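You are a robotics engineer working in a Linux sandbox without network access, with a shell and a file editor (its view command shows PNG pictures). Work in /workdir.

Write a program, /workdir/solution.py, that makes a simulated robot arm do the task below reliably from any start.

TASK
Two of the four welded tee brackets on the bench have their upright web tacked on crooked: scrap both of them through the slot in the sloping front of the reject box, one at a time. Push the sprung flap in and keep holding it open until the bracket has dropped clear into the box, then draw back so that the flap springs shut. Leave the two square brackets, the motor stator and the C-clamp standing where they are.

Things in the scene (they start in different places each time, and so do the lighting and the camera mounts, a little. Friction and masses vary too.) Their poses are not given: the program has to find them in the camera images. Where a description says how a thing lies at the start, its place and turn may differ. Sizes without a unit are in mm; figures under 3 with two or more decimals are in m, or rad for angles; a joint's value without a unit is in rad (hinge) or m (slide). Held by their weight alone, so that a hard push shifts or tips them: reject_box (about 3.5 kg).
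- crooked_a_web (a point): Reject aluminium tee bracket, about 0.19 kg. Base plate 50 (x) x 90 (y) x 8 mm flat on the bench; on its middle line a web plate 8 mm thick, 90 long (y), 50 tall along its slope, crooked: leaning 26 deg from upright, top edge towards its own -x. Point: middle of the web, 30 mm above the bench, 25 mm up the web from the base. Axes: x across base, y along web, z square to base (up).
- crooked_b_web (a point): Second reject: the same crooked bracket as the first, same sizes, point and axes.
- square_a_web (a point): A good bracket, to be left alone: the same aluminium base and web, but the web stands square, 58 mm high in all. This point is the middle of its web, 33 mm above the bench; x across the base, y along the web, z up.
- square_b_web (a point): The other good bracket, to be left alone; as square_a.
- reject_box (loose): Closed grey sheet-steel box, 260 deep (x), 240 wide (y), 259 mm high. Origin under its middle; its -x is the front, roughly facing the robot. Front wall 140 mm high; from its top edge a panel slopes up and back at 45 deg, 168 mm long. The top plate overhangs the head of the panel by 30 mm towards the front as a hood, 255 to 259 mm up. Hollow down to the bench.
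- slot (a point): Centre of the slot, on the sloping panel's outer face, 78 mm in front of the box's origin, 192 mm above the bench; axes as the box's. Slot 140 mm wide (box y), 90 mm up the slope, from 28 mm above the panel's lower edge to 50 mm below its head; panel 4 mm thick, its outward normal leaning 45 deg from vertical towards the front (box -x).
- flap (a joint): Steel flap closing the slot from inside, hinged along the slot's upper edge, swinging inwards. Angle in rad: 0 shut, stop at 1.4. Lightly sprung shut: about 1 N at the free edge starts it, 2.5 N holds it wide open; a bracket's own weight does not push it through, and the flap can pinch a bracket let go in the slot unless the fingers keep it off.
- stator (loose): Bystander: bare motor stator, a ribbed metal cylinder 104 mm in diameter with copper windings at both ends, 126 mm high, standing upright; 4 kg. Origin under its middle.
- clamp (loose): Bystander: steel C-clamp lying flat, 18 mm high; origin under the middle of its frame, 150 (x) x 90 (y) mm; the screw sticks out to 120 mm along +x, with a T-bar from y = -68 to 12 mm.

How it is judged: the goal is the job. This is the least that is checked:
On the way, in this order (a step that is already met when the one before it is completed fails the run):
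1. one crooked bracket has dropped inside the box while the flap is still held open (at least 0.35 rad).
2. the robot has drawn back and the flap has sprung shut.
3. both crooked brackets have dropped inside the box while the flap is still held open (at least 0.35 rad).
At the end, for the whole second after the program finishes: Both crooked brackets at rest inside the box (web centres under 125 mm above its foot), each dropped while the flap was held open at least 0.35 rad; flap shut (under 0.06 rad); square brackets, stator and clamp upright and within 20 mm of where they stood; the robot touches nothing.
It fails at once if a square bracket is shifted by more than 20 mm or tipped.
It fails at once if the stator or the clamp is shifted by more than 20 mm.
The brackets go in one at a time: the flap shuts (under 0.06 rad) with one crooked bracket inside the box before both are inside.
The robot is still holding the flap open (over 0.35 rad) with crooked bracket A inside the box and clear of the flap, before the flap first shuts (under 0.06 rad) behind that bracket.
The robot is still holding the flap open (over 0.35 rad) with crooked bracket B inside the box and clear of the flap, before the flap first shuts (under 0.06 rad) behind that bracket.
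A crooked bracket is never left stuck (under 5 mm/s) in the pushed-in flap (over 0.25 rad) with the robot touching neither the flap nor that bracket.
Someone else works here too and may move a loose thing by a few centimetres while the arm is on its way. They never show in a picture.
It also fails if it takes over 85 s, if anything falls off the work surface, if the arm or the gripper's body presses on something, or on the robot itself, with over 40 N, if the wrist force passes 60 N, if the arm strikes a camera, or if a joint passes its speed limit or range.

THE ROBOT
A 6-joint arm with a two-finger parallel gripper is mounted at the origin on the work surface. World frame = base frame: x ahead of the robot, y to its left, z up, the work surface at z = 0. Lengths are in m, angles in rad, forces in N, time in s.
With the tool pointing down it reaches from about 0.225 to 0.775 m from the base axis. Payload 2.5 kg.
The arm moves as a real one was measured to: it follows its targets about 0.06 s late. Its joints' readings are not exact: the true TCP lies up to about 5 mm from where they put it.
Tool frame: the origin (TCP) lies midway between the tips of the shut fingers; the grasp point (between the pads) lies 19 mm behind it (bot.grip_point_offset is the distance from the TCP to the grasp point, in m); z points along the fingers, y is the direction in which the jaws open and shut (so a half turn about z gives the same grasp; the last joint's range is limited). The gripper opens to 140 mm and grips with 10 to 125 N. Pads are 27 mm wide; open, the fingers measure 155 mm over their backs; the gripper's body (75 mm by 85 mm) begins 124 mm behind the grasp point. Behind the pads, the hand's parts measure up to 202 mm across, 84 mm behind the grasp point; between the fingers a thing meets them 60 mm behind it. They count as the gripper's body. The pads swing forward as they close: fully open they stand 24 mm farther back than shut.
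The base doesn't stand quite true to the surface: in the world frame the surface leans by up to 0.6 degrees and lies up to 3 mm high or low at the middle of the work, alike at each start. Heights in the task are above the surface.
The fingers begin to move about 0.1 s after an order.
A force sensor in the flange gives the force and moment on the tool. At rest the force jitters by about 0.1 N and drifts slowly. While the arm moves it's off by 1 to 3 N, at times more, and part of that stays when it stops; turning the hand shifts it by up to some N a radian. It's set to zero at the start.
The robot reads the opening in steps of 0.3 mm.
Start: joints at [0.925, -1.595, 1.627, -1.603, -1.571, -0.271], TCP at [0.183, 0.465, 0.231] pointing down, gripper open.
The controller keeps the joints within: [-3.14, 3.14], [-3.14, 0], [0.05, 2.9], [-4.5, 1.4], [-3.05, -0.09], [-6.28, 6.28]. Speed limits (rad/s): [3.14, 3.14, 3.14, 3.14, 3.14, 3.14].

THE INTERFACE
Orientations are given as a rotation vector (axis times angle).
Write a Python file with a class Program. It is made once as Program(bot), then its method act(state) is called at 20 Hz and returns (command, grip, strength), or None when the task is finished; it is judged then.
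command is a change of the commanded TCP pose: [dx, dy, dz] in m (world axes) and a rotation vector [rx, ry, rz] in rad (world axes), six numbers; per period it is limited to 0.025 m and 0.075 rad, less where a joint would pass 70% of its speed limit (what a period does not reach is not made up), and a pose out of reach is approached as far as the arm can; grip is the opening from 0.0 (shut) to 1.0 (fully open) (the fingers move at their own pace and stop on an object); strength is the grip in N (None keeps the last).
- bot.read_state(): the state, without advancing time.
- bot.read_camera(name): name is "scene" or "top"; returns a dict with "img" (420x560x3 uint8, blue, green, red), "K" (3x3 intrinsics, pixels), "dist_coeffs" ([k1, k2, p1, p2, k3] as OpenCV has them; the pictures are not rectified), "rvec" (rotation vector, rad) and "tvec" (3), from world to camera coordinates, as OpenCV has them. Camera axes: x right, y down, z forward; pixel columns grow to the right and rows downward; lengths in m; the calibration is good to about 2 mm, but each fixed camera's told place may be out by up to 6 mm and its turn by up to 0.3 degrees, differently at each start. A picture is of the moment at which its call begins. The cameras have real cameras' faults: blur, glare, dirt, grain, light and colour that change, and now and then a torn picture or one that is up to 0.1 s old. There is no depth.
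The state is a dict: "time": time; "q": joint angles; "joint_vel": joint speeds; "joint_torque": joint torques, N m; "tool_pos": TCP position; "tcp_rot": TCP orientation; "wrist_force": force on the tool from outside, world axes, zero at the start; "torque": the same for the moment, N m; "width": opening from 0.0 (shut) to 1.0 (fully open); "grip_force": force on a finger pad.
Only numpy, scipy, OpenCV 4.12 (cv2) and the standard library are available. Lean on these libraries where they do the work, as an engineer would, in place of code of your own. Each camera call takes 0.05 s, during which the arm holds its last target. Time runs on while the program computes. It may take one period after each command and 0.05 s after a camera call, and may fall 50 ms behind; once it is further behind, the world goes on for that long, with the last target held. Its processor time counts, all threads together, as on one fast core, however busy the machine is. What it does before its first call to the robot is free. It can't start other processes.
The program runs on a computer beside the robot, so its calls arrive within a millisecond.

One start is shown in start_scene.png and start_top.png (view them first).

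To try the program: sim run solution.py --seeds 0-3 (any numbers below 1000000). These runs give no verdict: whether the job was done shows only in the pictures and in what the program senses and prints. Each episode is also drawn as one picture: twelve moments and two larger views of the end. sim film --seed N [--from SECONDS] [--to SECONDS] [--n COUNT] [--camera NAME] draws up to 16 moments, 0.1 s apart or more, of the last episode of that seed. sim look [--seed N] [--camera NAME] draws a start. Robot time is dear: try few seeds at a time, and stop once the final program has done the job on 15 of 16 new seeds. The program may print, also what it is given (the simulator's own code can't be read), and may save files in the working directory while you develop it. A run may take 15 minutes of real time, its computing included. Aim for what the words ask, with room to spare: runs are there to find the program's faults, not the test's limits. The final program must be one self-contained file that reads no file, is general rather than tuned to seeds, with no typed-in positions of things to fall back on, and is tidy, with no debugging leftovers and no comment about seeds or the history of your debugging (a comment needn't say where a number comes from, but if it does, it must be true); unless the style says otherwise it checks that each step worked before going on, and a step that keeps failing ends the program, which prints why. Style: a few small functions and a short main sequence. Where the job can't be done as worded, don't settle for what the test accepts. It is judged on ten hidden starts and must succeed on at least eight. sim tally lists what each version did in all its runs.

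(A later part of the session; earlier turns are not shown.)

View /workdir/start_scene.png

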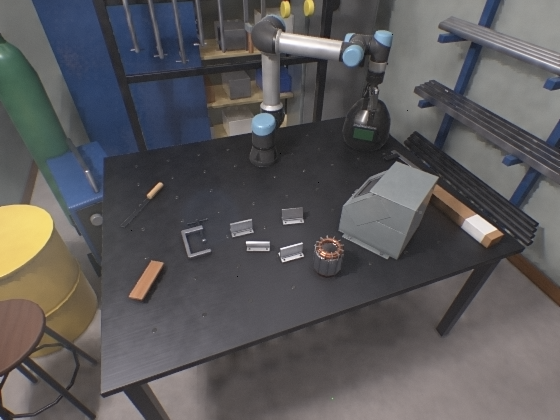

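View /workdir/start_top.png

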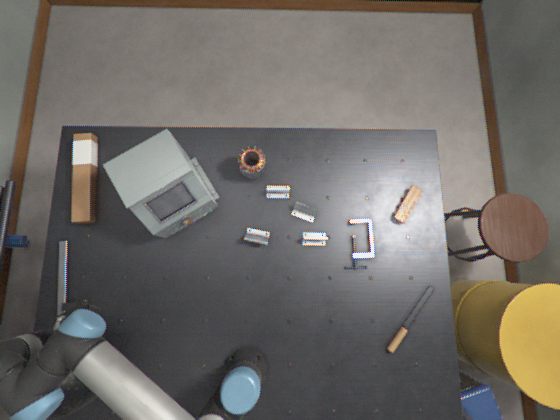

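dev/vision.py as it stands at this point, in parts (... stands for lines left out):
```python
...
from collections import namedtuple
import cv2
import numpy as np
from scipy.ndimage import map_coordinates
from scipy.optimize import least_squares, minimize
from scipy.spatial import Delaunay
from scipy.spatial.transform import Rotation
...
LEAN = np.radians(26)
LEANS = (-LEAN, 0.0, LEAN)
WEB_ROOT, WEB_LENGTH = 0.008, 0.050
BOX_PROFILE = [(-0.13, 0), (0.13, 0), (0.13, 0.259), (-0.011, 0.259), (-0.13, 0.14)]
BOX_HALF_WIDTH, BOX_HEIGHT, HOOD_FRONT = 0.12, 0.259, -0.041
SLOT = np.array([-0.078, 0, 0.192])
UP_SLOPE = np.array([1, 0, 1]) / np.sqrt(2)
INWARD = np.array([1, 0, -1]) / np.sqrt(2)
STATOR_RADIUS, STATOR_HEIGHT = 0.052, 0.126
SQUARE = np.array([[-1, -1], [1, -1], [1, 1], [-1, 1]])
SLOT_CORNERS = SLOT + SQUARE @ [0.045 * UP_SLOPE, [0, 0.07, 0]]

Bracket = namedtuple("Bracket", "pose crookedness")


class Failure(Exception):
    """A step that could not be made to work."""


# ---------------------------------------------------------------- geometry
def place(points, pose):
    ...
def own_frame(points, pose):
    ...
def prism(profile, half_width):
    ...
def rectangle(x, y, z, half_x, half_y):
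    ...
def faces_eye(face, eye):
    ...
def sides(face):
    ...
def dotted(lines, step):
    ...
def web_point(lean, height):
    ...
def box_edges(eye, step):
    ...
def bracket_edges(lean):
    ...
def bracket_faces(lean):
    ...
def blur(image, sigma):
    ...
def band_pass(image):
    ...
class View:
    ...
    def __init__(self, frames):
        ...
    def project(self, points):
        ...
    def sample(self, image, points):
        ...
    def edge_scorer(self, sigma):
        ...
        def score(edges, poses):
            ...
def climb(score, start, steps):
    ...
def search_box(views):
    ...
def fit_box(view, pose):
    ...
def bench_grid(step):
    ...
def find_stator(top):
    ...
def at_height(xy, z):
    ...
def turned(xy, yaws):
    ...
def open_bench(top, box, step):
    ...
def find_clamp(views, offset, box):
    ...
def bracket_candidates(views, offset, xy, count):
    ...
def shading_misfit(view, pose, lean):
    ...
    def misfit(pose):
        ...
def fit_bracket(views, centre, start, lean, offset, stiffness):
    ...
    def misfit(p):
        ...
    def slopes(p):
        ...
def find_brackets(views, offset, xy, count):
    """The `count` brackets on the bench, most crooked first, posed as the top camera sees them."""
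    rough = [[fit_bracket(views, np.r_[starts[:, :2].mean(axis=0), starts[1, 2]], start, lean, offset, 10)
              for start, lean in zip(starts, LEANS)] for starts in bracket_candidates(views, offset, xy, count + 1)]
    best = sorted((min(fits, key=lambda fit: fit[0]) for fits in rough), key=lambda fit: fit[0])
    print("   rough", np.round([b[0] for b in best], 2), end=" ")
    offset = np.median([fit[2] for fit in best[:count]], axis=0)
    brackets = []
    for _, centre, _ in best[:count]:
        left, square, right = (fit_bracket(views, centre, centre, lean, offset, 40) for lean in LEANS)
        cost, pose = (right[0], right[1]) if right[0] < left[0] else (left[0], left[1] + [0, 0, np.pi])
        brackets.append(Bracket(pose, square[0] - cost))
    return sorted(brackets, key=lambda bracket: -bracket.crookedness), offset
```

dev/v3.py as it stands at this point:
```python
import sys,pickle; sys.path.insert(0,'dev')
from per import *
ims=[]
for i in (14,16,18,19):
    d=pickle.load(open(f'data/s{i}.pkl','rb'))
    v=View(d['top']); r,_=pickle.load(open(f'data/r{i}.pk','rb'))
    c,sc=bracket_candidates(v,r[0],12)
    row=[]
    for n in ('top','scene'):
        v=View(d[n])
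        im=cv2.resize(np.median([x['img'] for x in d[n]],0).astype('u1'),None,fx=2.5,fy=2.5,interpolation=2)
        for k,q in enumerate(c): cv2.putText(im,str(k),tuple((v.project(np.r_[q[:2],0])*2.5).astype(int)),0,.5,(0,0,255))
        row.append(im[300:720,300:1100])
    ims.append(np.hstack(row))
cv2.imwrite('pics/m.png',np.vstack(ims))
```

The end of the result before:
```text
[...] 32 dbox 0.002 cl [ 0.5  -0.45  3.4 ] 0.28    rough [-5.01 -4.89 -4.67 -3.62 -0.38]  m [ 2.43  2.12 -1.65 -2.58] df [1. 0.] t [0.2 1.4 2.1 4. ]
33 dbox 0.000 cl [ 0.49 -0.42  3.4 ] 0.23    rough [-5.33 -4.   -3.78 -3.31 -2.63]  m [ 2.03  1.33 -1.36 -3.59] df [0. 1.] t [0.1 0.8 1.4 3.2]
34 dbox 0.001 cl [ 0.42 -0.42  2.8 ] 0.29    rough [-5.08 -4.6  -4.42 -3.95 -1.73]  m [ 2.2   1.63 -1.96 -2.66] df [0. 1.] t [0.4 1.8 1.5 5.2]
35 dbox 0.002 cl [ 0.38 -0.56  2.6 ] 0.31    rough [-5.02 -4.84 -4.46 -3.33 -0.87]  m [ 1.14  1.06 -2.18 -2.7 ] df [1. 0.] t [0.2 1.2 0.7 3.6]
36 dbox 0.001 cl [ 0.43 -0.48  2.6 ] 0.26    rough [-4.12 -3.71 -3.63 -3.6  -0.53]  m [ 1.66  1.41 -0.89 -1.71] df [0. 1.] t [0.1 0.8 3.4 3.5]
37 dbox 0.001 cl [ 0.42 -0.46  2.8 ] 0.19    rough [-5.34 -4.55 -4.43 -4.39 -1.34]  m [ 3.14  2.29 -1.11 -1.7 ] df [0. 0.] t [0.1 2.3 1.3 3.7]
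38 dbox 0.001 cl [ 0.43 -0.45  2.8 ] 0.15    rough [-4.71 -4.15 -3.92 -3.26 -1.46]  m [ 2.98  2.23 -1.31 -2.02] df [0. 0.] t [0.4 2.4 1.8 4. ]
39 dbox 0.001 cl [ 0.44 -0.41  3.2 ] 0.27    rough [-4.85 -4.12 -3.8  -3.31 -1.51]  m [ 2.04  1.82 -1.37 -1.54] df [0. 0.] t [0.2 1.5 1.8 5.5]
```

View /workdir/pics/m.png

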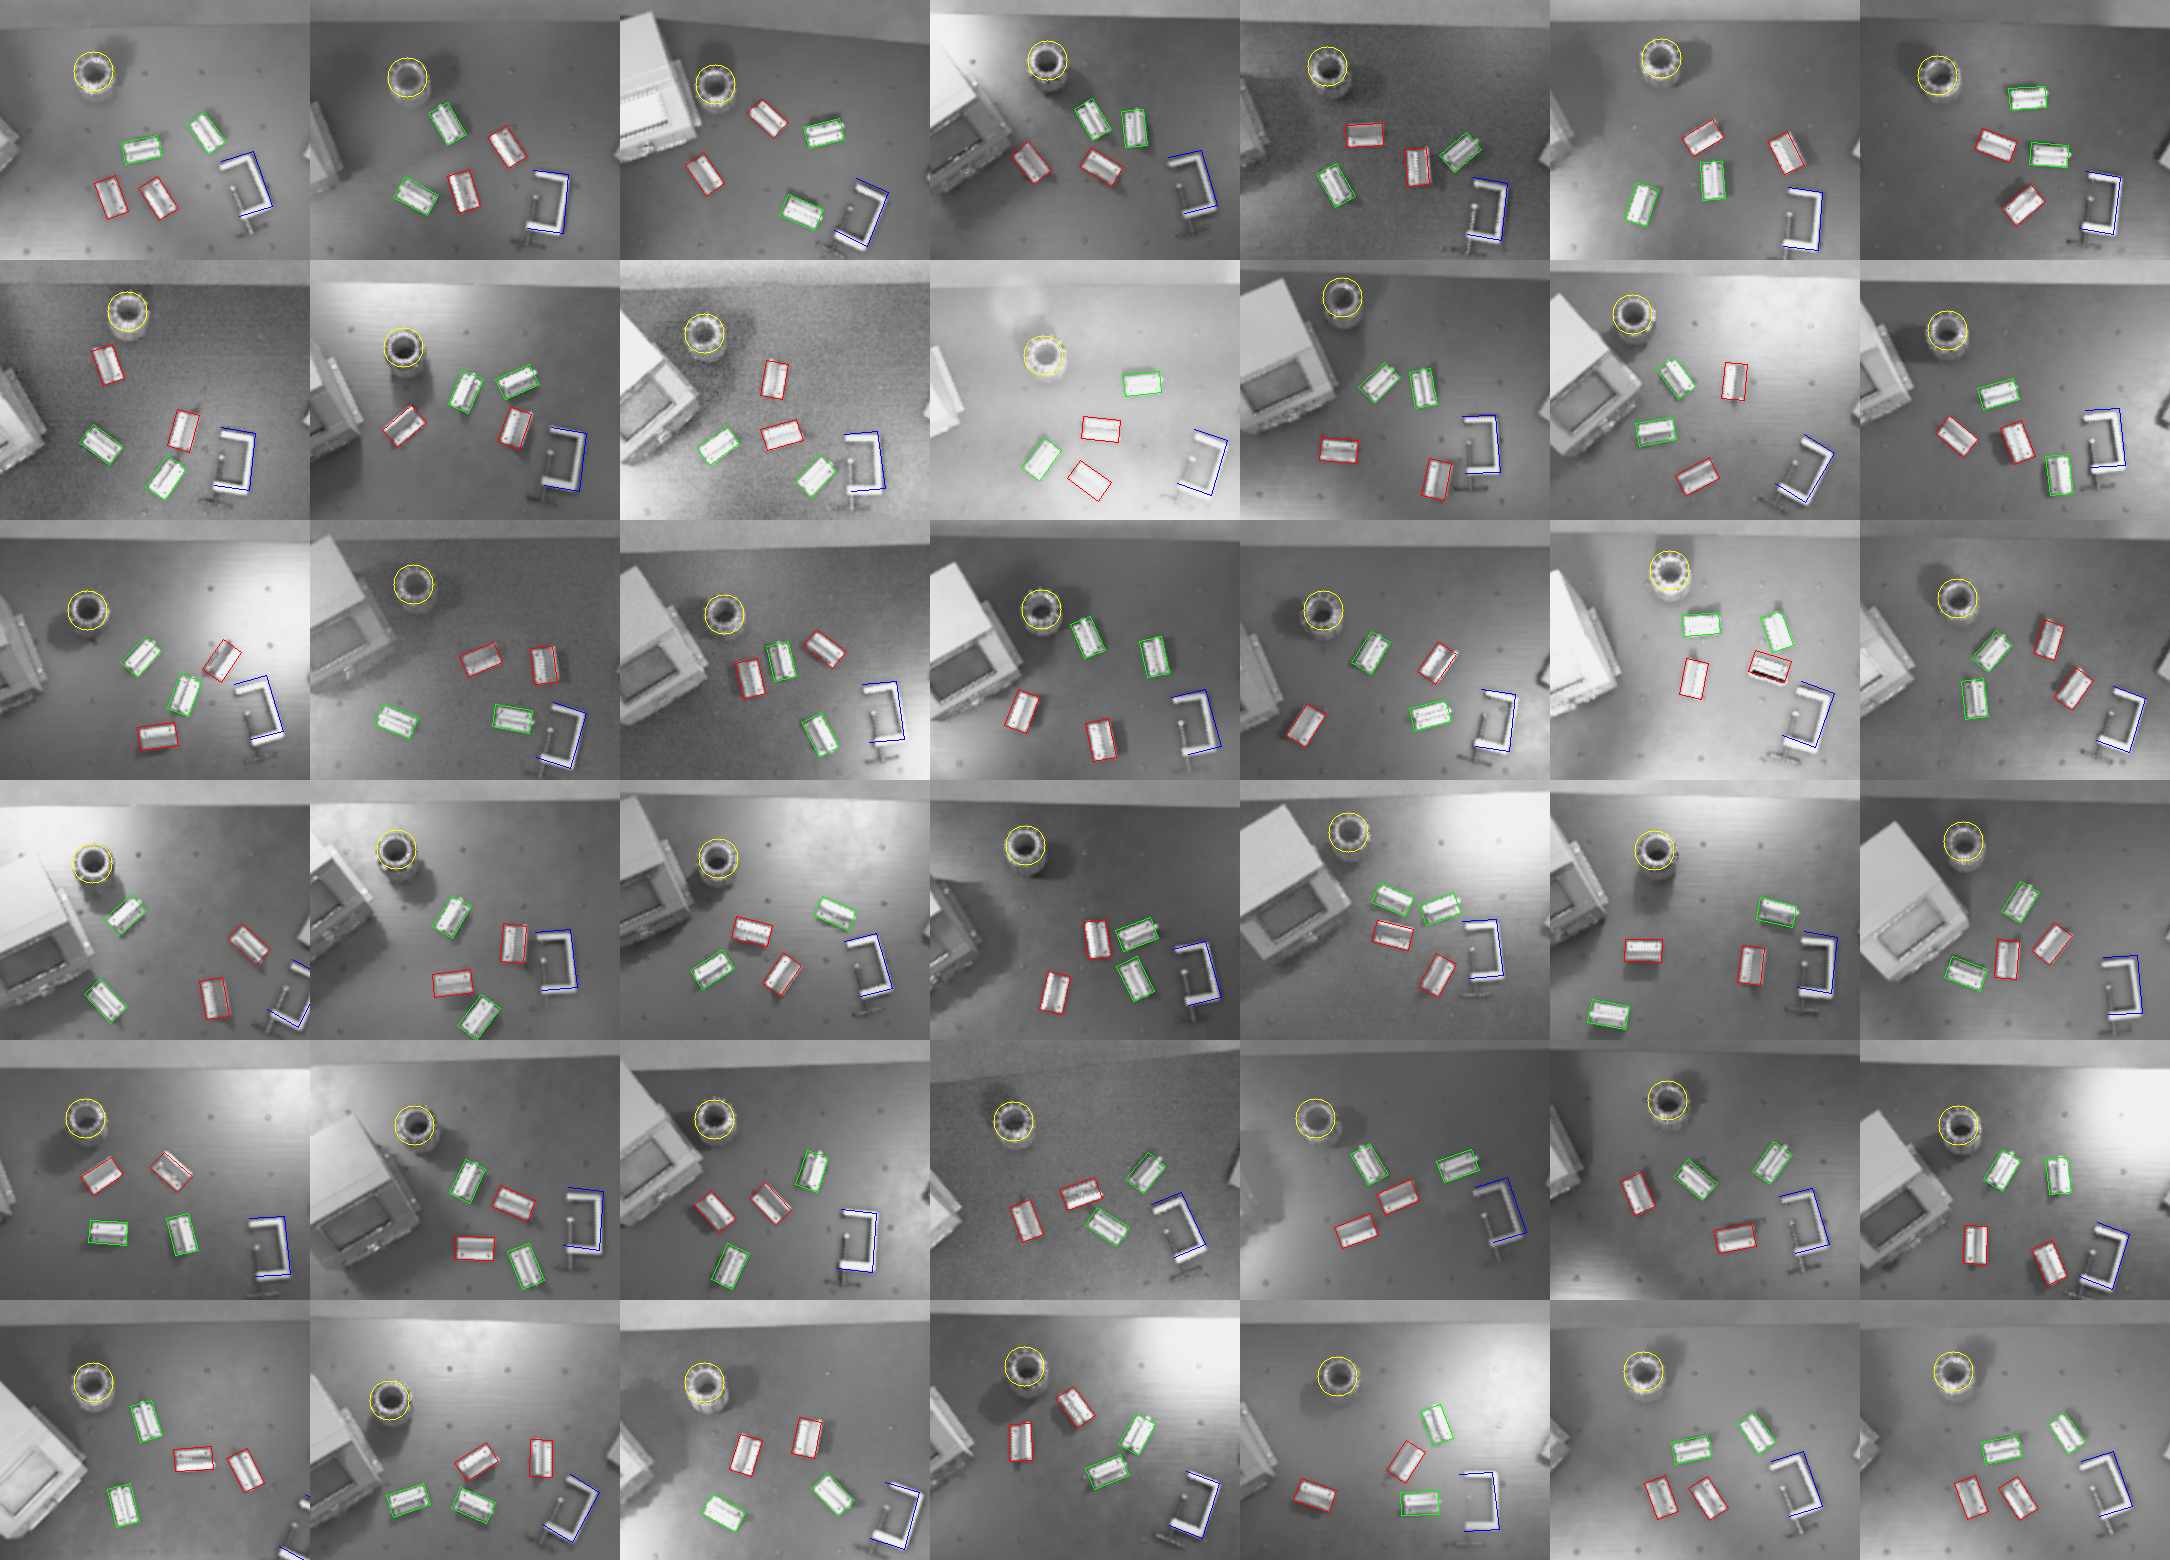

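```bash
cd /workdir; python3 - <<'E'
s=open('dev/vision.py').read()
s=s.replace('''    print("   rough", np.round([b[0] for b in best], 2), end=" ")\n''','')
s=s.replace('''Bracket = namedtuple("Bracket", "pose crookedness")
''','''# The hand has a pose (x, y, z, heading, tilt): the jaws open along the heading, and a
# positive tilt swings the fingertips from straight down towards the heading.
TRAVEL_HEIGHT = 0.33
FULL_OPENING, GRASP_OPENING, RELEASE_OPENING = 0.14, 0.05, 0.036
GRASP_HEIGHT = 0.024        # fingertips, up the web from its root
HOVER = 0.10                # fingertips back from the web or the slot, for a last look
SLOT_TILT, SLOT_DEPTH = np.radians(42), 0.048
PERIOD = 0.05
TRIES = 3

Bracket = namedtuple("Bracket", "pose crookedness")
''')
s+='''

def has_stayed(before, now, pose):
    """Whether either camera still shows a bracket just where it showed it before."""
    base = np.mgrid[-0.034:0.035:0.004, -0.054:0.055:0.004].reshape(2, -1).T
    points = place(np.vstack([at_height(base, WEB_ROOT), at_height(base, WEB_ROOT) + web_point(LEAN, 0.03)]), pose)
    shifts = at_height(np.mgrid[-4:5, -4:5].reshape(2, -1).T * 0.006, 0)
    out = []
    for old, new in zip(before, now):
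        match = likeness(old.sample(band_pass(old.grey), points), new.sample(band_pass(new.grey), points + shifts[:, None]))
        out.append(match.max() > 0.6 and not shifts[match.argmax()].any())
        DBG('stay', match.max(), shifts[match.argmax()])
    return any(out)


def likeness(pattern, others):
    return others @ pattern / (np.linalg.norm(others, axis=-1) * np.linalg.norm(pattern) + 1e-6)


def DBG(*a):
    pass


class Bench:
    """What the two cameras have found. Poses are kept as the top camera sees them."""

    def __init__(self, bot):
        self.bot = bot
        self.look()
        rough = search_box(self.views)
        self.box, in_side = (fit_box(view, rough)[0] for view in self.views)
        self.box_offset = (in_side - self.box) * [1, 1, 0]
        self.stator = find_stator(self.views[0])
        self.clamp = find_clamp(self.views, self.box_offset, self.box)
        brackets, self.offset = find_brackets(self.views, self.box_offset, self.free_places(), 4)
        DBG(brackets, self.box, self.box_offset, self.offset)
        self.crooked = [bracket.pose for bracket in brackets[:2]]

    def look(self, frames=5):
        shots = [[self.bot.read_camera(name) for name in ("top", "scene")] for _ in range(frames)]
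        self.views = [View(stack) for stack in zip(*shots)]

    def free_places(self):
        xy = open_bench(self.views[0], self.box, 0.007)
        off_clamp = np.any(abs(own_frame(at_height(xy, 0), self.clamp)[:, :2]) > [0.095, 0.065], axis=1)
        return xy[off_clamp & (np.linalg.norm(xy - self.stator, axis=1) > 0.07)]

    def follow_box(self):
        poses = self.box + np.mgrid[-0.07:0.071:0.01, -0.07:0.071:0.01, -0.3:0.31:0.06].reshape(3, -1).T
        offsets = (0, self.box_offset)
        score = sum(view.edge_scorer(2)(box_edges(own_frame(view.eye, self.box), 0.03), poses + offset)
                    for view, offset in zip(self.views, offsets))
        fits = [fit_box(view, poses[score.argmax()] + offset) for view, offset in zip(self.views, offsets)]
        DBG('box', [(f[0] - o - self.box, f[1]) for f, o in zip(fits, offsets)])
        self.box = np.mean([fit[0] - offset for fit, offset in zip(fits, offsets)], axis=0)

    def follow_bracket(self, pose):
        xy = self.free_places()
        (bracket,), _ = find_brackets(self.views, self.offset, xy[np.linalg.norm(xy - pose[:2], axis=1) < 0.07], 1)
        DBG('bracket', bracket.pose - pose, bracket.crookedness)
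        return bracket.pose


# ---------------------------------------------------------------- motion

def orientation(pose):
    return Rotation.from_euler("ZYZX", [0]) if False else Rotation.from_euler("ZY", [pose[3], -pose[4]]) * Rotation.from_matrix([[0, 1, 0], [1, 0, 0], [0, 0, -1]])


def backed(pose, distance):
    """The hand's pose drawn back along its fingers."""
    return pose - np.r_[distance * orientation(pose).apply([0, 0, 1]), 0, 0]


def raised(pose, tilt=0.0):
    return np.r_[pose[:2], TRAVEL_HEIGHT, pose[3], tilt]


def clearance(hand, box, stator):
    """Least gap between the hand, as a row of balls along its axis, and the box or the stator."""
    back = np.arange(0.04, 0.36, 0.02)
    radius = np.interp(back, [0.04, 0.08, 0.16, 0.2], [0.035, 0.055, 0.065, 0.05])
    centres = hand[:3] - np.outer(back, orientation(hand).apply([0, 0, 1]))
    local = own_frame(centres, box)
    outside = np.maximum(abs(local) - [0.13, BOX_HALF_WIDTH, BOX_HEIGHT], 0)
    to_box = np.maximum(np.linalg.norm(outside, axis=1), (SLOT - local) @ INWARD - 0.01)
    to_stator = np.hypot(np.maximum(np.linalg.norm(centres[:, :2] - stator, axis=1) - STATOR_RADIUS, 0),
                         np.maximum(centres[:, 2] - STATOR_HEIGHT, 0))
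    return np.min(np.minimum(to_box, to_stator) - radius)


def grasp_pose(bracket, box, stator):
    """The hand on the web: in line with it where there is room and reach, else more upright."""
    heading = (bracket[2] + np.pi) % (2 * np.pi) - np.pi
    hands = []
    for tilt in np.linspace(LEAN, 0, 7):
        point = web_point(LEAN, GRASP_HEIGHT) - [0.013 * np.sin(LEAN - tilt), 0, 0]
        hand = np.r_[place([point], bracket)[0], heading, tilt]
        if tilt == 0 or np.linalg.norm(backed(hand, 0.34 + HOVER)[:2]) < 0.78:
            hands.append(hand)
    return max(hands, key=lambda hand: min(clearance(hand, box, stator), 0.03))


def slot_pose(box):
    """The hand through the slot, holding the flap open."""
    hand = np.r_[place([SLOT], box)[0], box[2], SLOT_TILT]
    return backed(hand, -SLOT_DEPTH)


class Arm:
    """Motions, as generators of the controller's commands."""

    def __init__(self, bot):
        self.state = bot.read_state()
        self.opening, self.strength = FULL_OPENING, 20
        jaws = Rotation.from_rotvec(self.state["tcp_rot"]).apply([0, 1, 0])
        self.pose = np.r_[self.state["tool_pos"], np.arctan2(jaws[1], jaws[0]), 0]

    def command(self, shift=(0, 0, 0), turn=Rotation.identity()):
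        return np.r_[shift, turn.as_rotvec()], self.opening / FULL_OPENING, self.strength

    def step(self, pose):
        before, self.pose = self.pose, pose
        return self.command(pose[:3] - before[:3], orientation(pose) * orientation(before).inv())

    def wait(self, seconds):
        for _ in range(round(seconds / PERIOD)):
            yield self.command()

    def move(self, goal, speed=0.4, force_limit=25):
        """Go straight to the goal. On meeting more than force_limit, step back and return False."""
        start, rest = self.pose, self.state["wrist_force"]
        cruise = max(np.linalg.norm(goal[:3] - start[:3]) / speed, np.linalg.norm(goal[3:] - start[3:]) / 1.3)
        pace = np.convolve(np.ones(int(cruise / PERIOD) + 1), np.hanning(9)[1:-1])
        path = start + np.outer(np.cumsum(pace) / pace.sum(), goal - start)
        for i, pose in enumerate(path):
            if np.linalg.norm(self.state["wrist_force"] - rest) > force_limit:
                DBG('bump', self.state["wrist_force"] - rest, self.pose - goal)
                for pose in path[max(i - 5, 0):i][::-1]:
                    yield self.step(pose)
                return False
            yield self.step(pose)
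        return True

    def width(self):
        return self.state["width"] * FULL_OPENING

    def grip(self, opening, strength):
        """Move the fingers and wait until they have stopped."""
        self.opening, self.strength = opening, strength
        yield from self.wait(0.25)
        for _ in range(30):
            before = self.width()
            yield from self.wait(0.1)
            if abs(self.width() - before) < 0.0005:
                return


class Program:
    def __init__(self, bot):
        self.bot = bot
        self.arm = Arm(bot)
        self.steps = self.job()

    def act(self, state):
        self.arm.state = state
        try:
            return next(self.steps, None)
        except Failure as failure:
            print("Stopped:", failure)
            return None

    def job(self):
        arm = self.arm
        bench = Bench(self.bot)
        for pose in bench.crooked:
            seen = bench.views
            arm.opening = GRASP_OPENING
            hand = grasp_pose(pose + 0.4 * bench.offset, bench.box, bench.stator)
            DBG('grasp', hand)
            yield from arm.move(raised(arm.pose, arm.pose[4]))
            yield from arm.move(raised(backed(hand, HOVER)))
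            yield from arm.move(backed(hand, HOVER))
            yield from arm.wait(.15)
            bench.look(3)
            has_stayed(seen, bench.views, pose)
            yield from arm.move(backed(hand, .04), .15, 10)
            yield from arm.move(hand, .04, 8)
            yield from arm.grip(0, 15)
            DBG('closed', arm.width())
            yield from arm.move(hand + [0, 0, .02, 0, 0], .05)
            yield from arm.grip(0, 50)
            DBG('lifted', arm.width())
            yield from arm.move(backed(hand, HOVER))
            yield from arm.move(raised(arm.pose))
            hand = slot_pose(bench.box + .4 * bench.box_offset)
            yield from arm.move(raised(backed(hand, HOVER + SLOT_DEPTH), SLOT_TILT))
            yield from arm.move(backed(hand, HOVER + SLOT_DEPTH))
            yield from arm.wait(.15)
            bench.look(3)
            bench.follow_box()
            hand = slot_pose(bench.box + .4 * bench.box_offset)
            yield from arm.move(backed(hand, HOVER + SLOT_DEPTH))
            yield from arm.move(backed(hand, .06 + SLOT_DEPTH), .15, 10)
            DBG('insert')
            yield from arm.move(hand, .05, 12)
            yield from arm.wait(.3)
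            DBG('open')
            yield from arm.grip(RELEASE_OPENING, 20)
            yield from arm.wait(1)
            DBG('out')
            yield from arm.move(backed(hand, HOVER + SLOT_DEPTH), .12, 15)
            yield from arm.wait(.3)
            bench.look(5)
'''
s=s.replace('Rotation.from_euler("ZYZX", [0]) if False else ','')
open('solution.py','w').write(s)
E
cat > dev/wrap.py <<'E'
# builds dev/run.py = solution + logging
import sys
s=open('/workdir/solution.py').read()+open('/workdir/dev/hook.py').read()
for f in sys.argv[1:]: s+='\n'+f+'\n'
open('/workdir/dev/run.py','w').write(s)
E
cat > dev/hook.py <<'E'

import pickle,time
np.set_printoptions(precision=3,suppress=True,linewidth=200)
_P=Program
LOG=[];SHOTS=[];EV=[]
def DBG(*a):
    st=BOT.read_state(); EV.append((st['time'],str(a[0])[:10])); print('%.2f'%st['time'],*a,'F',st['wrist_force'].round(1))
class Spy:
    def __init__(s,b): s.b=b
    def read_state(s): return s.b.read_state()
    def read_camera(s,n):
        r=s.b.read_camera(n); SHOTS.append((s.b.read_state()['time'],n,r)); return r
class Program(_P):
    def __init__(s,bot):
        global BOT; BOT=bot
        _P.__init__(s,Spy(bot))
    def act(s,st):
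        LOG.append((st,s.arm.pose.copy()))
        r=_P.act(s,st)
        if r is None or st['time']>84:
            pickle.dump((LOG,SHOTS,EV),open('/workdir/data/run%d.pkl'%time.time_ns(),'wb')); return None
        return r
E
python3 dev/wrap.py; sim run dev/run.py --seeds 0; ls pics
```

```text
seed 0: ran (42.19 s, 2.94 s of it while the program computed)
  peaks (forces smoothed over 0.04 s; joint_speed as a share of its limit): {'wrist_N': 6.0, 'joint_speed': 0.68}
  printed:
    2.60 [Bracket(pose=array([ 0.48 , -0.184,  4.994]), crookedness=np.float64(2.1511764062225844)), Bracket(pose=array([ 0.596, -0.301,  5.268]), crookedness=np.float64(1.8651818744691169)), Bracket(pose=array([ 0.468, -0.06 ,  5.773]), crookedness=np.float64(-0.6110947403150662)), Bracket(pose=array([ 0.66 , -0.143,  5.239]), crookedness=np.float64(-2.3069376460866593))] [0.58  0.303 0.409] [-0.021  0.011 -0.   ] [-0.015  0.003  0.   ] F [0.1 0.1 0.1]
    2.60 grasp [ 0.471 -0.173  0.03  -1.29   0.454] F [0.1 0.1 0.1]
    6.45 stay 0.98257416 [0. 0. 0.] F [ 4.7 -3.1 -1.2]
    6.45 stay 0.98721236 [0. 0. 0.] F [ 4.7 -3.1 -1.2]
    9.00 closed 0.007124 F [ 4.8 -3.3  1.4]
    10.10 lifted 0.00548 F [ 4.5 -4.9 -2.6]
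    14.36 box [(array([-0.001, -0.   , -0.002]), np.float64(0.46925754018005367)), (array([ 0.002, -0.002, -0.003]), np.float64(0.5769974429617414))] F [-5.2 -0.  -2.7]
    15.31 insert F [-4.6 -0.9 -3.8]
    18.11 open F [-7.3 -0.4 -3.9]
    19.46 out F [-7.8 -2.4 -4. ]
    21.93 grasp [ 0.585 -0.291  0.03  -1.016  0.454] F [-4.7 -0.2 -0.4]
    25.42 stay 0.6962032 [0. 0. 0.] F [ 3.9 -2.3 -1. ]
    25.42 stay 0.981834 [0. 0. 0.] F [ 3.9 -2.3 -1. ]
    27.97 closed 0.007124 F [ 3.  -2.2  2. ]
    29.07 lifted 0.00548 F [ 3.8 -1.6 -2.7]
    33.17 box [(array([-0.001,  0.001, -0.001]), np.float64(0.469740077439793)), (array([ 0.002, -0.001,  0.002]), np.float64(0.574047936740423))] F [-4.9 -1.2 -1.6]
    34.12 insert F [-4.5 -0.3 -2.6]
    36.92 open F [-7.4 -1.  -3.2]
    38.27 out F [-7.6 -3.1 -2.4]
seed 0 drawn, picture: /workdir/pics/film_41_0.png
1 run
all_scene.png
all_top.png
b.png
film_41_0.png
m.png
o0.png
o1.png
z_scene.png
z_top.png
```

View /workdir/pics/film_41_0.png

```bash
cd /workdir; sim film --seed 0 --from 16.5 --to 20.5 --n 12; cat > dev/f.py <<'E'
import pickle,glob,sys,numpy as np
np.set_printoptions(precision=1,suppress=True,linewidth=200)
L,S,E=pickle.load(open(sorted(glob.glob('data/run*.pkl'))[int(sys.argv[1])],'rb'))
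a,b=float(sys.argv[2]),float(sys.argv[3]);F0=None
for st,p in L[::int(sys.argv[4]) if len(sys.argv)>4 else 2]:
    if a<=st['time']<=b:
        if F0 is None: F0=st['wrist_force'];p0=st['tool_pos']
        h,t=p[3:];c,s=np.cos(h),np.sin(h)
        M=np.array([[c*np.sin(t),s*np.sin(t),-np.cos(t)],[c*np.cos(t),s*np.cos(t),np.sin(t)],[-s,c,0]])
        print('%.2f'%st['time'],'pos',M@(st['tool_pos']-p0)*1000,'err',(st['tool_pos']-p[:3])*1000,'F(d,u,y)',M@(st['wrist_force']-F0),'w %.1f g %.1f'%(st['width']*140,st['grip_force']))
E
python3 dev/f.py -1 15.3 21.5
```

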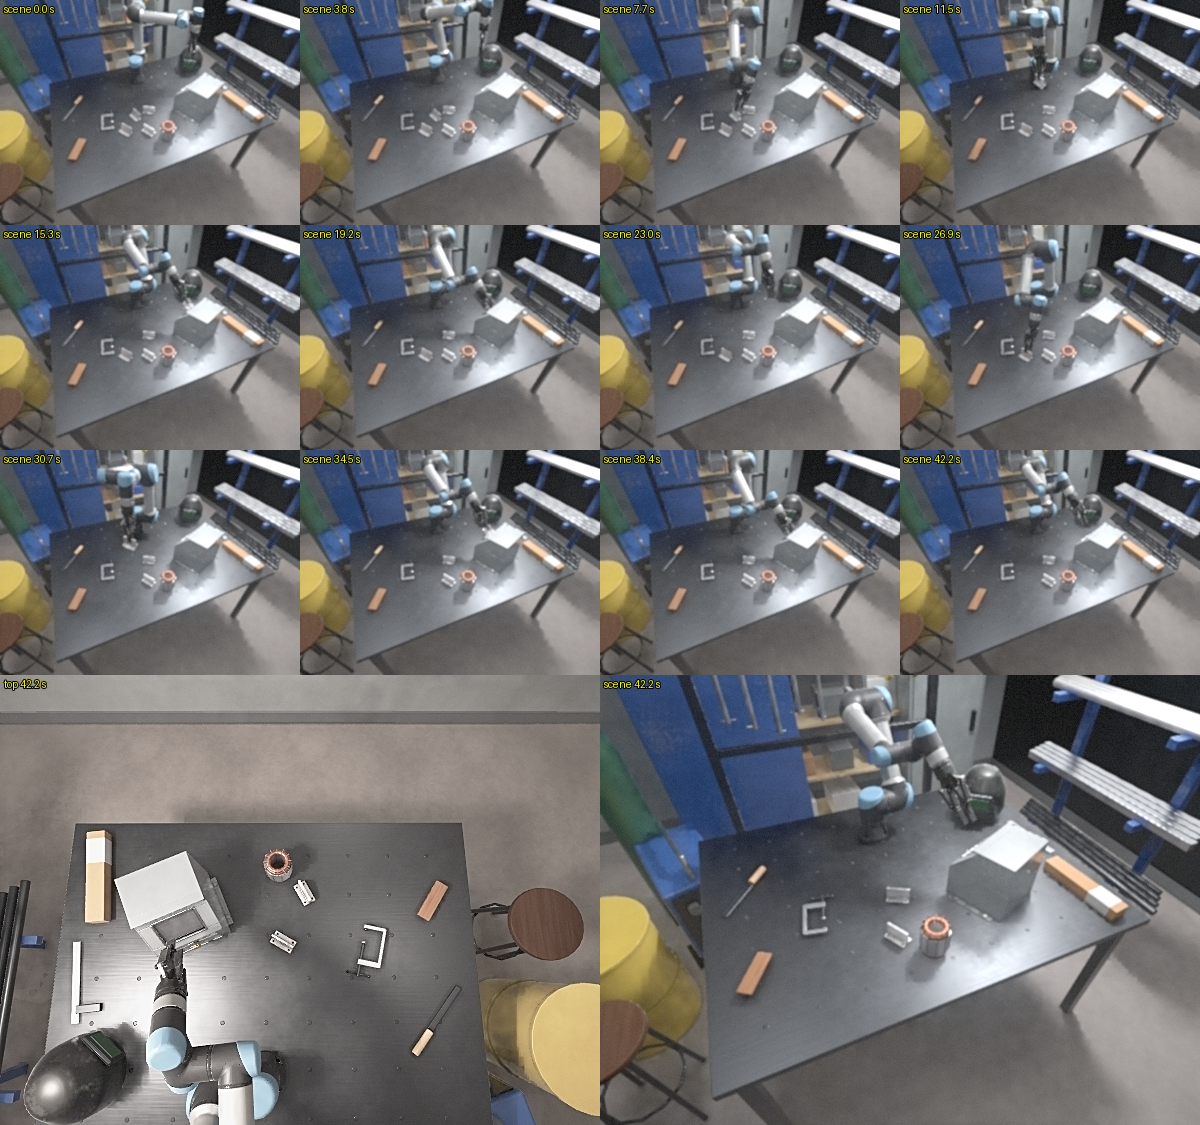

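```text
picture: /workdir/pics/part_0_0.png
15.31 pos [0. 0. 0.] err [-0.6 -0.2 -0.4] F(d,u,y) [0. 0. 0.] w 5.5 g 54.1
15.41 pos [ 0.5  0.2 -0. ] err [-0.4 -0.1 -0.3] F(d,u,y) [-1.   0.2 -0.1] w 5.5 g 54.1
15.51 pos [ 1.7  0.4 -0. ] err [-1.1 -0.4  0.8] F(d,u,y) [-1.3 -0.1  0.1] w 5.5 g 54.1
15.61 pos [ 5.   0.5 -0. ] err [-1.7 -0.7  1.6] F(d,u,y) [-0.7  1.2  0. ] w 5.5 g 54.1
15.71 pos [ 9.8  0.4 -0. ] err [-1.8 -0.8  1.7] F(d,u,y) [-0.7  2.4  0.5] w 5.5 g 54.1
15.81 pos [14.7  0.3 -0. ] err [-1.8 -0.8  1.7] F(d,u,y) [-1.   0.2  0.4] w 5.5 g 54.1
15.91 pos [19.6  0.3 -0. ] err [-1.8 -0.8  1.7] F(d,u,y) [-0.1  0.3  1.6] w 5.5 g 54.1
16.01 pos [24.4  0.6 -0.1] err [-1.8 -0.8  1.9] F(d,u,y) [-6.3  0.7  1.2] w 5.5 g 54.6
16.11 pos [29.2  0.6 -0.1] err [-1.8 -0.8  2. ] F(d,u,y) [-6.  -0.5  0.5] w 5.5 g 54.7
16.21 pos [34.2  0.4 -0.1] err [-1.8 -0.8  1.8] F(d,u,y) [-5.4 -1.7 -0.2] w 5.5 g 54.7
16.31 pos [39.2  0.3 -0.1] err [-1.9 -0.9  1.6] F(d,u,y) [-5.8 -2.4 -0.2] w 5.5 g 54.6
16.41 pos [44.2  0.1 -0.1] err [-2.  -0.9  1.5] F(d,u,y) [-4.8 -2.6  0.2] w 5.5 g 54.6
16.51 pos [49.1  0.  -0.1] err [-2.  -0.9  1.4] F(d,u,y) [-3.4 -1.7  0.9] w 5.5 g 54.5
16.61 pos [54.1 -0.  -0. ] err [-2.  -0.9  1.4] F(d,u,y) [-3.3 -2.5  0.8] w 5.5 g 54.5
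16.71 pos [59.  -0.1 -0. ] err [-2.1 -0.9  1.3] F(d,u,y) [-3.3 -2.5  1.6] w 5.5 g 54.4
16.81 pos [63.9 -0.1 -0. ] err [-2.1 -0.9  1.3] F(d,u,y) [-2.9 -2.3  0.7] w 5.5 g 54.4
16.91 pos [68.8 -0.1 -0. ] err [-2.1 -0.9  1.2] F(d,u,y) [-2.5 -2.2 -0.6] w 5.5 g 54.4
17.01 pos [73.8 -0.1 -0. ] err [-2.1 -0.9  1.2] F(d,u,y) [-3.4 -2.3 -0.9] w 5.5 g 54.3
17.11 pos [78.7 -0.2 -0. ] err [-2.1 -0.9  1.2] F(d,u,y) [-3.8 -1.4  0.8] w 5.5 g 54.3
17.21 pos [83.6 -0.2 -0. ] err [-2.1 -0.9  1.2] F(d,u,y) [-2.  -2.8  0.5] w 5.5 g 54.3
17.31 pos [88.5 -0.2 -0. ] err [-2.1 -0.9  1.2] F(d,u,y) [-3.  -3.2  0.9] w 5.5 g 54.3
17.41 pos [93.4 -0.2 -0. ] err [-2.1 -0.9  1.2] F(d,u,y) [-1.7 -2.8 -0.3] w 5.5 g 54.3
17.51 pos [98.3 -0.2 -0. ] err [-2.1 -0.9  1.2] F(d,u,y) [-1.3 -3.3 -0.4] w 5.5 g 54.3
17.61 pos [103.1  -0.2  -0. ] err [-1.9 -0.8  0.9] F(d,u,y) [-1.  -2.7  1.7] w 5.5 g 54.3
17.71 pos [106.8  -0.2  -0. ] err [-1.2 -0.5 -0. ] F(d,u,y) [-1.9 -2.5  1.3] w 5.5 g 54.3
17.81 pos [108.3  -0.2  -0. ] err [-0.5 -0.2 -0.7] F(d,u,y) [-1.7 -2.   1.4] w 5.5 g 54.3
17.91 pos [108.5  -0.2  -0. ] err [-0.4 -0.1 -0.9] F(d,u,y) [-1.7 -2.1  1.5] w 5.5 g 54.3
18.01 pos [108.5  -0.2   0. ] err [-0.4 -0.1 -0.9] F(d,u,y) [-1.8 -1.8  1.3] w 5.5 g 54.3
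18.11 pos [108.4  -0.2   0. ] err [-0.4 -0.1 -0.8] F(d,u,y) [-1.5 -1.8  1.5] w 5.5 g 54.3
18.21 pos [108.4  -0.2   0. ] err [-0.4 -0.1 -0.8] F(d,u,y) [-1.6 -2.1  1.7] w 5.5 g 54.3
18.31 pos [108.3   0.1   0. ] err [-0.3 -0.1 -0.6] F(d,u,y) [-2.  -4.5 -1.1] w 27.9 g 1.3
18.41 pos [108.5  -0.4   0. ] err [-0.5 -0.2 -1. ] F(d,u,y) [-1.5 -3.2 -0.2] w 35.9 g 2.0
18.51 pos [108.5  -0.3   0. ] err [-0.5 -0.2 -0.9] F(d,u,y) [-2.3 -2.8  0.1] w 35.9 g 2.0
18.61 pos [108.5  -0.3   0. ] err [-0.5 -0.1 -1. ] F(d,u,y) [-2.4 -3.  -0.3] w 35.9 g 2.0
18.71 pos [108.5  -0.3   0. ] err [-0.5 -0.2 -1. ] F(d,u,y) [-2.2 -2.7  0. ] w 35.9 g 2.0
18.81 pos [108.5  -0.3   0. ] err [-0.5 -0.1 -0.9] F(d,u,y) [-2.2 -2.7 -0.2] w 35.9 g 2.0
18.91 pos [108.5  -0.3   0. ] err [-0.5 -0.1 -0.9] F(d,u,y) [-2.  -2.8 -0.3] w 35.9 g 2.0
19.01 pos [108.5  -0.3   0. ] err [-0.5 -0.1 -1. ] F(d,u,y) [-1.9 -3.1 -0.1] w 35.9 g 2.0
19.11 pos [108.5  -0.3   0. ] err [-0.5 -0.1 -0.9] F(d,u,y) [-2.2 -2.7 -0.4] w 35.9 g 2.0
19.21 pos [108.5  -0.3   0. ] err [-0.5 -0.1 -0.9] F(d,u,y) [-1.9 -3.1 -0.3] w 35.9 g 2.0
19.31 pos [108.5  -0.3   0. ] err [-0.5 -0.1 -1. ] F(d,u,y) [-2.  -2.8 -0.2] w 35.9 g 2.0
19.41 pos [108.5  -0.3   0. ] err [-0.5 -0.1 -0.9] F(d,u,y) [-2.2 -2.8 -0.1] w 35.9 g 2.0
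19.51 pos [108.4  -0.3   0. ] err [-0.4 -0.1 -1.1] F(d,u,y) [-1.7 -2.9 -0.4] w 35.9 g 2.0
19.61 pos [107.3  -0.6  -0. ] err [ 0.7  0.3 -2.8] F(d,u,y) [ 0.7 -2.7  0.8] w 35.9 g 2.0
19.71 pos [101.9  -0.7  -0. ] err [ 2.6  1.1 -5.3] F(d,u,y) [-0.4 -3.6  0.1] w 35.9 g 2.0
19.81 pos [91.6 -0.7  0. ] err [ 3.5  1.5 -6.3] F(d,u,y) [-1.1 -4.5 -0.1] w 35.9 g 2.2
19.91 pos [79.7 -0.3  0. ] err [ 3.6  1.6 -6. ] F(d,u,y) [-3.6 -3.  -0.2] w 35.9 g 2.0
20.01 pos [67.6  0.1 -0. ] err [ 3.8  1.7 -5.5] F(d,u,y) [-2.7 -1.1  0.9] w 35.9 g 1.1
20.11 pos [55.6  0.7 -0. ] err [ 4.1  1.8 -4.9] F(d,u,y) [-2.   2.  -1.3] w 35.9 g 0.0
20.21 pos [43.7  0.7 -0. ] err [ 4.1  1.8 -4.9] F(d,u,y) [-2.9  1.2  0.7] w 35.9 g 0.0
20.31 pos [31.9  0.7 -0. ] err [ 4.1  1.8 -4.9] F(d,u,y) [-1.3  1.9  0.9] w 35.9 g 0.0
20.41 pos [20.   0.7 -0. ] err [ 4.1  1.8 -4.9] F(d,u,y) [-1.5  1.6  1.1] w 35.9 g 0.0
20.51 pos [ 8.2  0.7 -0. ] err [ 4.1  1.8 -4.9] F(d,u,y) [-1.9  1.   0.4] w 35.9 g 0.0
20.61 pos [-3.7  0.8 -0. ] err [ 4.1  1.8 -4.9] F(d,u,y) [-0.6  2.   0.2] w 35.9 g 0.0
20.71 pos [-15.5   0.7  -0. ] err [ 4.1  1.8 -4.9] F(d,u,y) [-0.5  1.2  0.7] w 35.9 g 0.0
20.81 pos [-27.1   0.8  -0. ] err [ 3.6  1.5 -4.2] F(d,u,y) [-3.7  0.7  0.4] w 35.9 g 0.0
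20.91 pos [-36.   1.  -0.] err [ 1.9  0.8 -1.9] F(d,u,y) [-1.8  0.4  0.4] w 35.9 g 0.0
21.01 pos [-39.6   1.   -0.1] err [ 0.4  0.1 -0. ] F(d,u,y) [-2.6  1.8  1.1] w 35.9 g 0.0
21.11 pos [-40.    0.8  -0.1] err [ 0.  -0.   0.2] F(d,u,y) [-2.3  2.2  0.3] w 35.9 g 0.0
21.21 pos [-39.9   0.7  -0. ] err [-0. -0.  0.] F(d,u,y) [-2.3  1.9  0.6] w 35.9 g 0.0
21.31 pos [-39.9   0.7  -0. ] err [-0.  0.  0.] F(d,u,y) [-2.2  1.8  0.7] w 35.9 g 0.0
```

View /workdir/pics/part_0_0.png

```bash
cd /workdir; cat >> dev/hook.py <<'E'
def probe(self):
    arm=self.arm; bench=Bench(self.bot)
    pose=bench.crooked[0]; arm.opening=GRASP_OPENING
    hand = grasp_pose(pose + 0.4 * bench.offset, bench.box, bench.stator)
    yield from arm.move(raised(arm.pose)); yield from arm.move(raised(backed(hand, HOVER))); yield from arm.move(backed(hand, HOVER))
    yield from arm.move(hand,.06); yield from arm.grip(0,40); yield from arm.move(backed(hand, HOVER)); yield from arm.move(raised(arm.pose))
    hand = slot_pose(bench.box + .4 * bench.box_offset)
    yield from arm.move(raised(backed(hand, HOVER + SLOT_DEPTH), SLOT_TILT)); yield from arm.move(backed(hand, HOVER + SLOT_DEPTH))
    yield from arm.wait(.2); bench.look(5); bench.follow_box(); hand = slot_pose(bench.box + .4 * bench.box_offset)
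    yield from arm.move(hand,.06,12); yield from arm.wait(.3); bench.look(5)
    arm.opening=RELEASE_OPENING
    for i in range(8):
        yield from arm.wait(.05); bench.look(1)
    yield from arm.wait(.3); bench.look(5)
    up=np.r_[orientation(hand).apply([0,1,0]),0,0]
    for depth in (0,.012):
      h=backed(hand,-depth)
      for sg in (1,-1):
        yield from arm.move(h,.04); yield from arm.wait(.3)
        ok=yield from arm.move(h+sg*.035*up,.012,5)
        DBG('probe',depth,sg,ok,(arm.pose-h)@up*1000)
    yield from arm.move(hand,.04); yield from arm.move(backed(hand, HOVER + SLOT_DEPTH),.12); yield from arm.wait(.4); bench.look(5)
E
python3 dev/wrap.py "Program.job=probe"; sim run dev/run.py --seeds 1-2
cat > dev/shots.py <<'E'
import pickle,glob,sys,numpy as np,cv2
L,S,E=pickle.load(open(sorted(glob.glob('data/run*.pkl'))[int(sys.argv[1])],'rb'))
ts=[s for s in S if s[1]=='top'];sc=[s for s in S if s[1]=='scene']
T=np.array([l[0]['time'] for l in L]);ims=[]
for k in eval(sys.argv[2]):
  for t,n,c in (ts[k],sc[k]):
    p=L[np.argmin(abs(T-t))][0]['tool_pos']
    uv=cv2.projectPoints(p[None],c['rvec'],c['tvec'],c['K'],c['dist_coeffs'])[0].ravel()
    im=cv2.resize(cv2.getRectSubPix(c['img'],(90,90),tuple(uv.round())),None,fx=3.5,fy=3.5,interpolation=2)
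    im=(255*(im/255.)**.7).astype('u1')
    cv2.putText(im,'%.2f'%t,(3,15),0,.5,(0,255,255));ims.append(im)
while len(ims)%6: ims.append(ims[0]*0)
cv2.imwrite('pics/m.png',np.vstack([np.hstack(ims[r:r+6]) for r in range(0,len(ims),6)]))
E
python3 dev/shots.py -1 "[6,12,15,16,17,18,19,24,-1]"
```

View /workdir/pics/m.png

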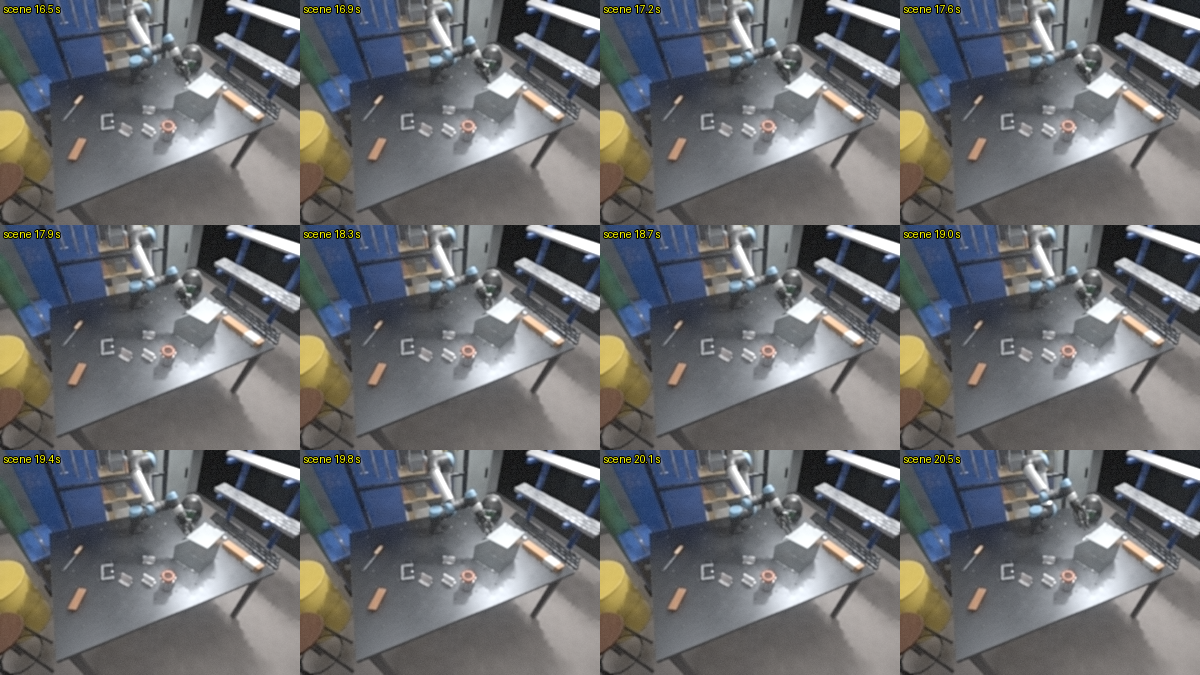

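```text
seed 1: ran (34.07 s, 4.17 s of it while the program computed)
  peaks (forces smoothed over 0.04 s; joint_speed as a share of its limit): {'wrist_N': 10.8, 'joint_speed': 0.49}
  printed:
    4.32 [Bracket(pose=array([ 0.46 , -0.054,  5.061]), crookedness=np.float64(1.26990850466172)), Bracket(pose=array([ 0.456, -0.179,  5.257]), crookedness=np.float64(0.44486232205210285)), Bracket(pose=array([ 0.586, -0.138,  0.192]), crookedness=np.float64(-1.6603052636848972)), Bracket(pose=array([ 0.628, -0.314,  5.277]), crookedness=np.float64(-2.2391897473120355))] [0.603 0.365 0.784] [ 0.005 -0.008 -0.   ] [ 0.012 -0.01   0.   ] F [-0.1  0.2  0.1]
    14.60 box [(array([-0.001,  0.001, -0.006]), np.float64(0.49235919769012243)), (array([ 0.001, -0.002, -0.001]), np.float64(0.47675269089708566))] F [-0.1  3.2 -0.9]
    22.28 bump [-2.454 -2.656 -4.23 ] [-0.011 -0.011 -0.014  0.     0.   ] F [-5.  -2.1 -6.3]
    22.53 probe 0 1 False 11.271186440677965 F [-1.7  1.5 -4.1]
    24.98 bump [ 8.297  5.497 -0.817] [0.01  0.01  0.012 0.    0.   ] F [3.8 5.4 3.9]
    25.23 probe 0 -1 False -14.237288135593234 F [-2.6  1.   2.8]
    26.78 bump [ 1.627  1.366 -4.821] [-0.017 -0.016 -0.021  0.     0.   ] F [-1.6  0.2 -1.6]
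    27.03 probe 0.012 1 False 1.2081594547848544 F [-2.7  0.3  1.2]
    29.18 bump [3.423 3.988 1.759] [0.01  0.01  0.013 0.    0.   ] F [-0.4  3.2  4.8]
    29.43 probe 0.012 -1 False -13.644067796610171 F [-2.   1.3  0.6]
seed 2: ran (35.0 s, 3.65 s of it while the program computed)
  peaks (forces smoothed over 0.04 s; joint_speed as a share of its limit): {'wrist_N': 14.84, 'joint_speed': 0.41}; upsets: ['crooked_a was moved 19 mm at 7.2 s']
  printed:
    3.65 [Bracket(pose=array([ 0.631, -0.109,  3.215]), crookedness=np.float64(2.720418254044846)), Bracket(pose=array([ 0.548, -0.252,  1.64 ]), crookedness=np.float64(2.362523545095513)), Bracket(pose=array([ 0.495, -0.035,  5.256]), crookedness=np.float64(-1.3112013661667485)), Bracket(pose=array([ 0.59 , -0.369,  0.71 ]), crookedness=np.float64(-2.7941407273119383))] [0.641 0.32  0.438] [-0.01   0.002  0.   ] [-0.006  0.003  0.   ] F [ 0.  -0.2 -0.1]
    15.82 box [(array([ 0.001,  0.001, -0.005]), np.float64(0.42453824655626754)), (array([-0.   ,  0.001,  0.005]), np.float64(0.6311405027307275))] F [-1.2  1.4 -0.4]
    17.02 bump [-9.833 -6.833 12.049] [-0.052 -0.025  0.064  0.     0.   ] F [-11.3  -5.4  11.9]
    23.73 bump [ 1.532 -0.126 -5.787] [-0.021 -0.01  -0.021  0.     0.   ] F [-4.2 -1.4 -2.1]
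    23.98 probe 0 1 False 1.2081594547849002 F [-4.8 -1.5  0.9]
    26.02 bump [5.794 3.061 0.642] [0.014 0.006 0.013 0.    0.   ] F [1.3 1.5 4.4]
    26.27 probe 0 -1 False -12.457627118644059 F [-3.8 -1.   1.1]
    27.77 bump [ 2.697  0.922 -4.553] [-0.021 -0.01  -0.021  0.     0.   ] F [-2.7 -0.8 -2.2]
    28.02 probe 0.012 1 False 1.2081594547849002 F [-3.3 -0.8  0.1]
    30.07 bump [6.315 2.966 0.226] [0.014 0.006 0.013 0.    0.   ] F [2.2 1.4 2.9]
    30.32 probe 0.012 -1 False -12.457627118644059 F [-3.2 -0.7  1.9]
seed 1 drawn, picture: /workdir/pics/film_43_1.png
seed 2 drawn, picture: /workdir/pics/film_43_2.png
2 run
```

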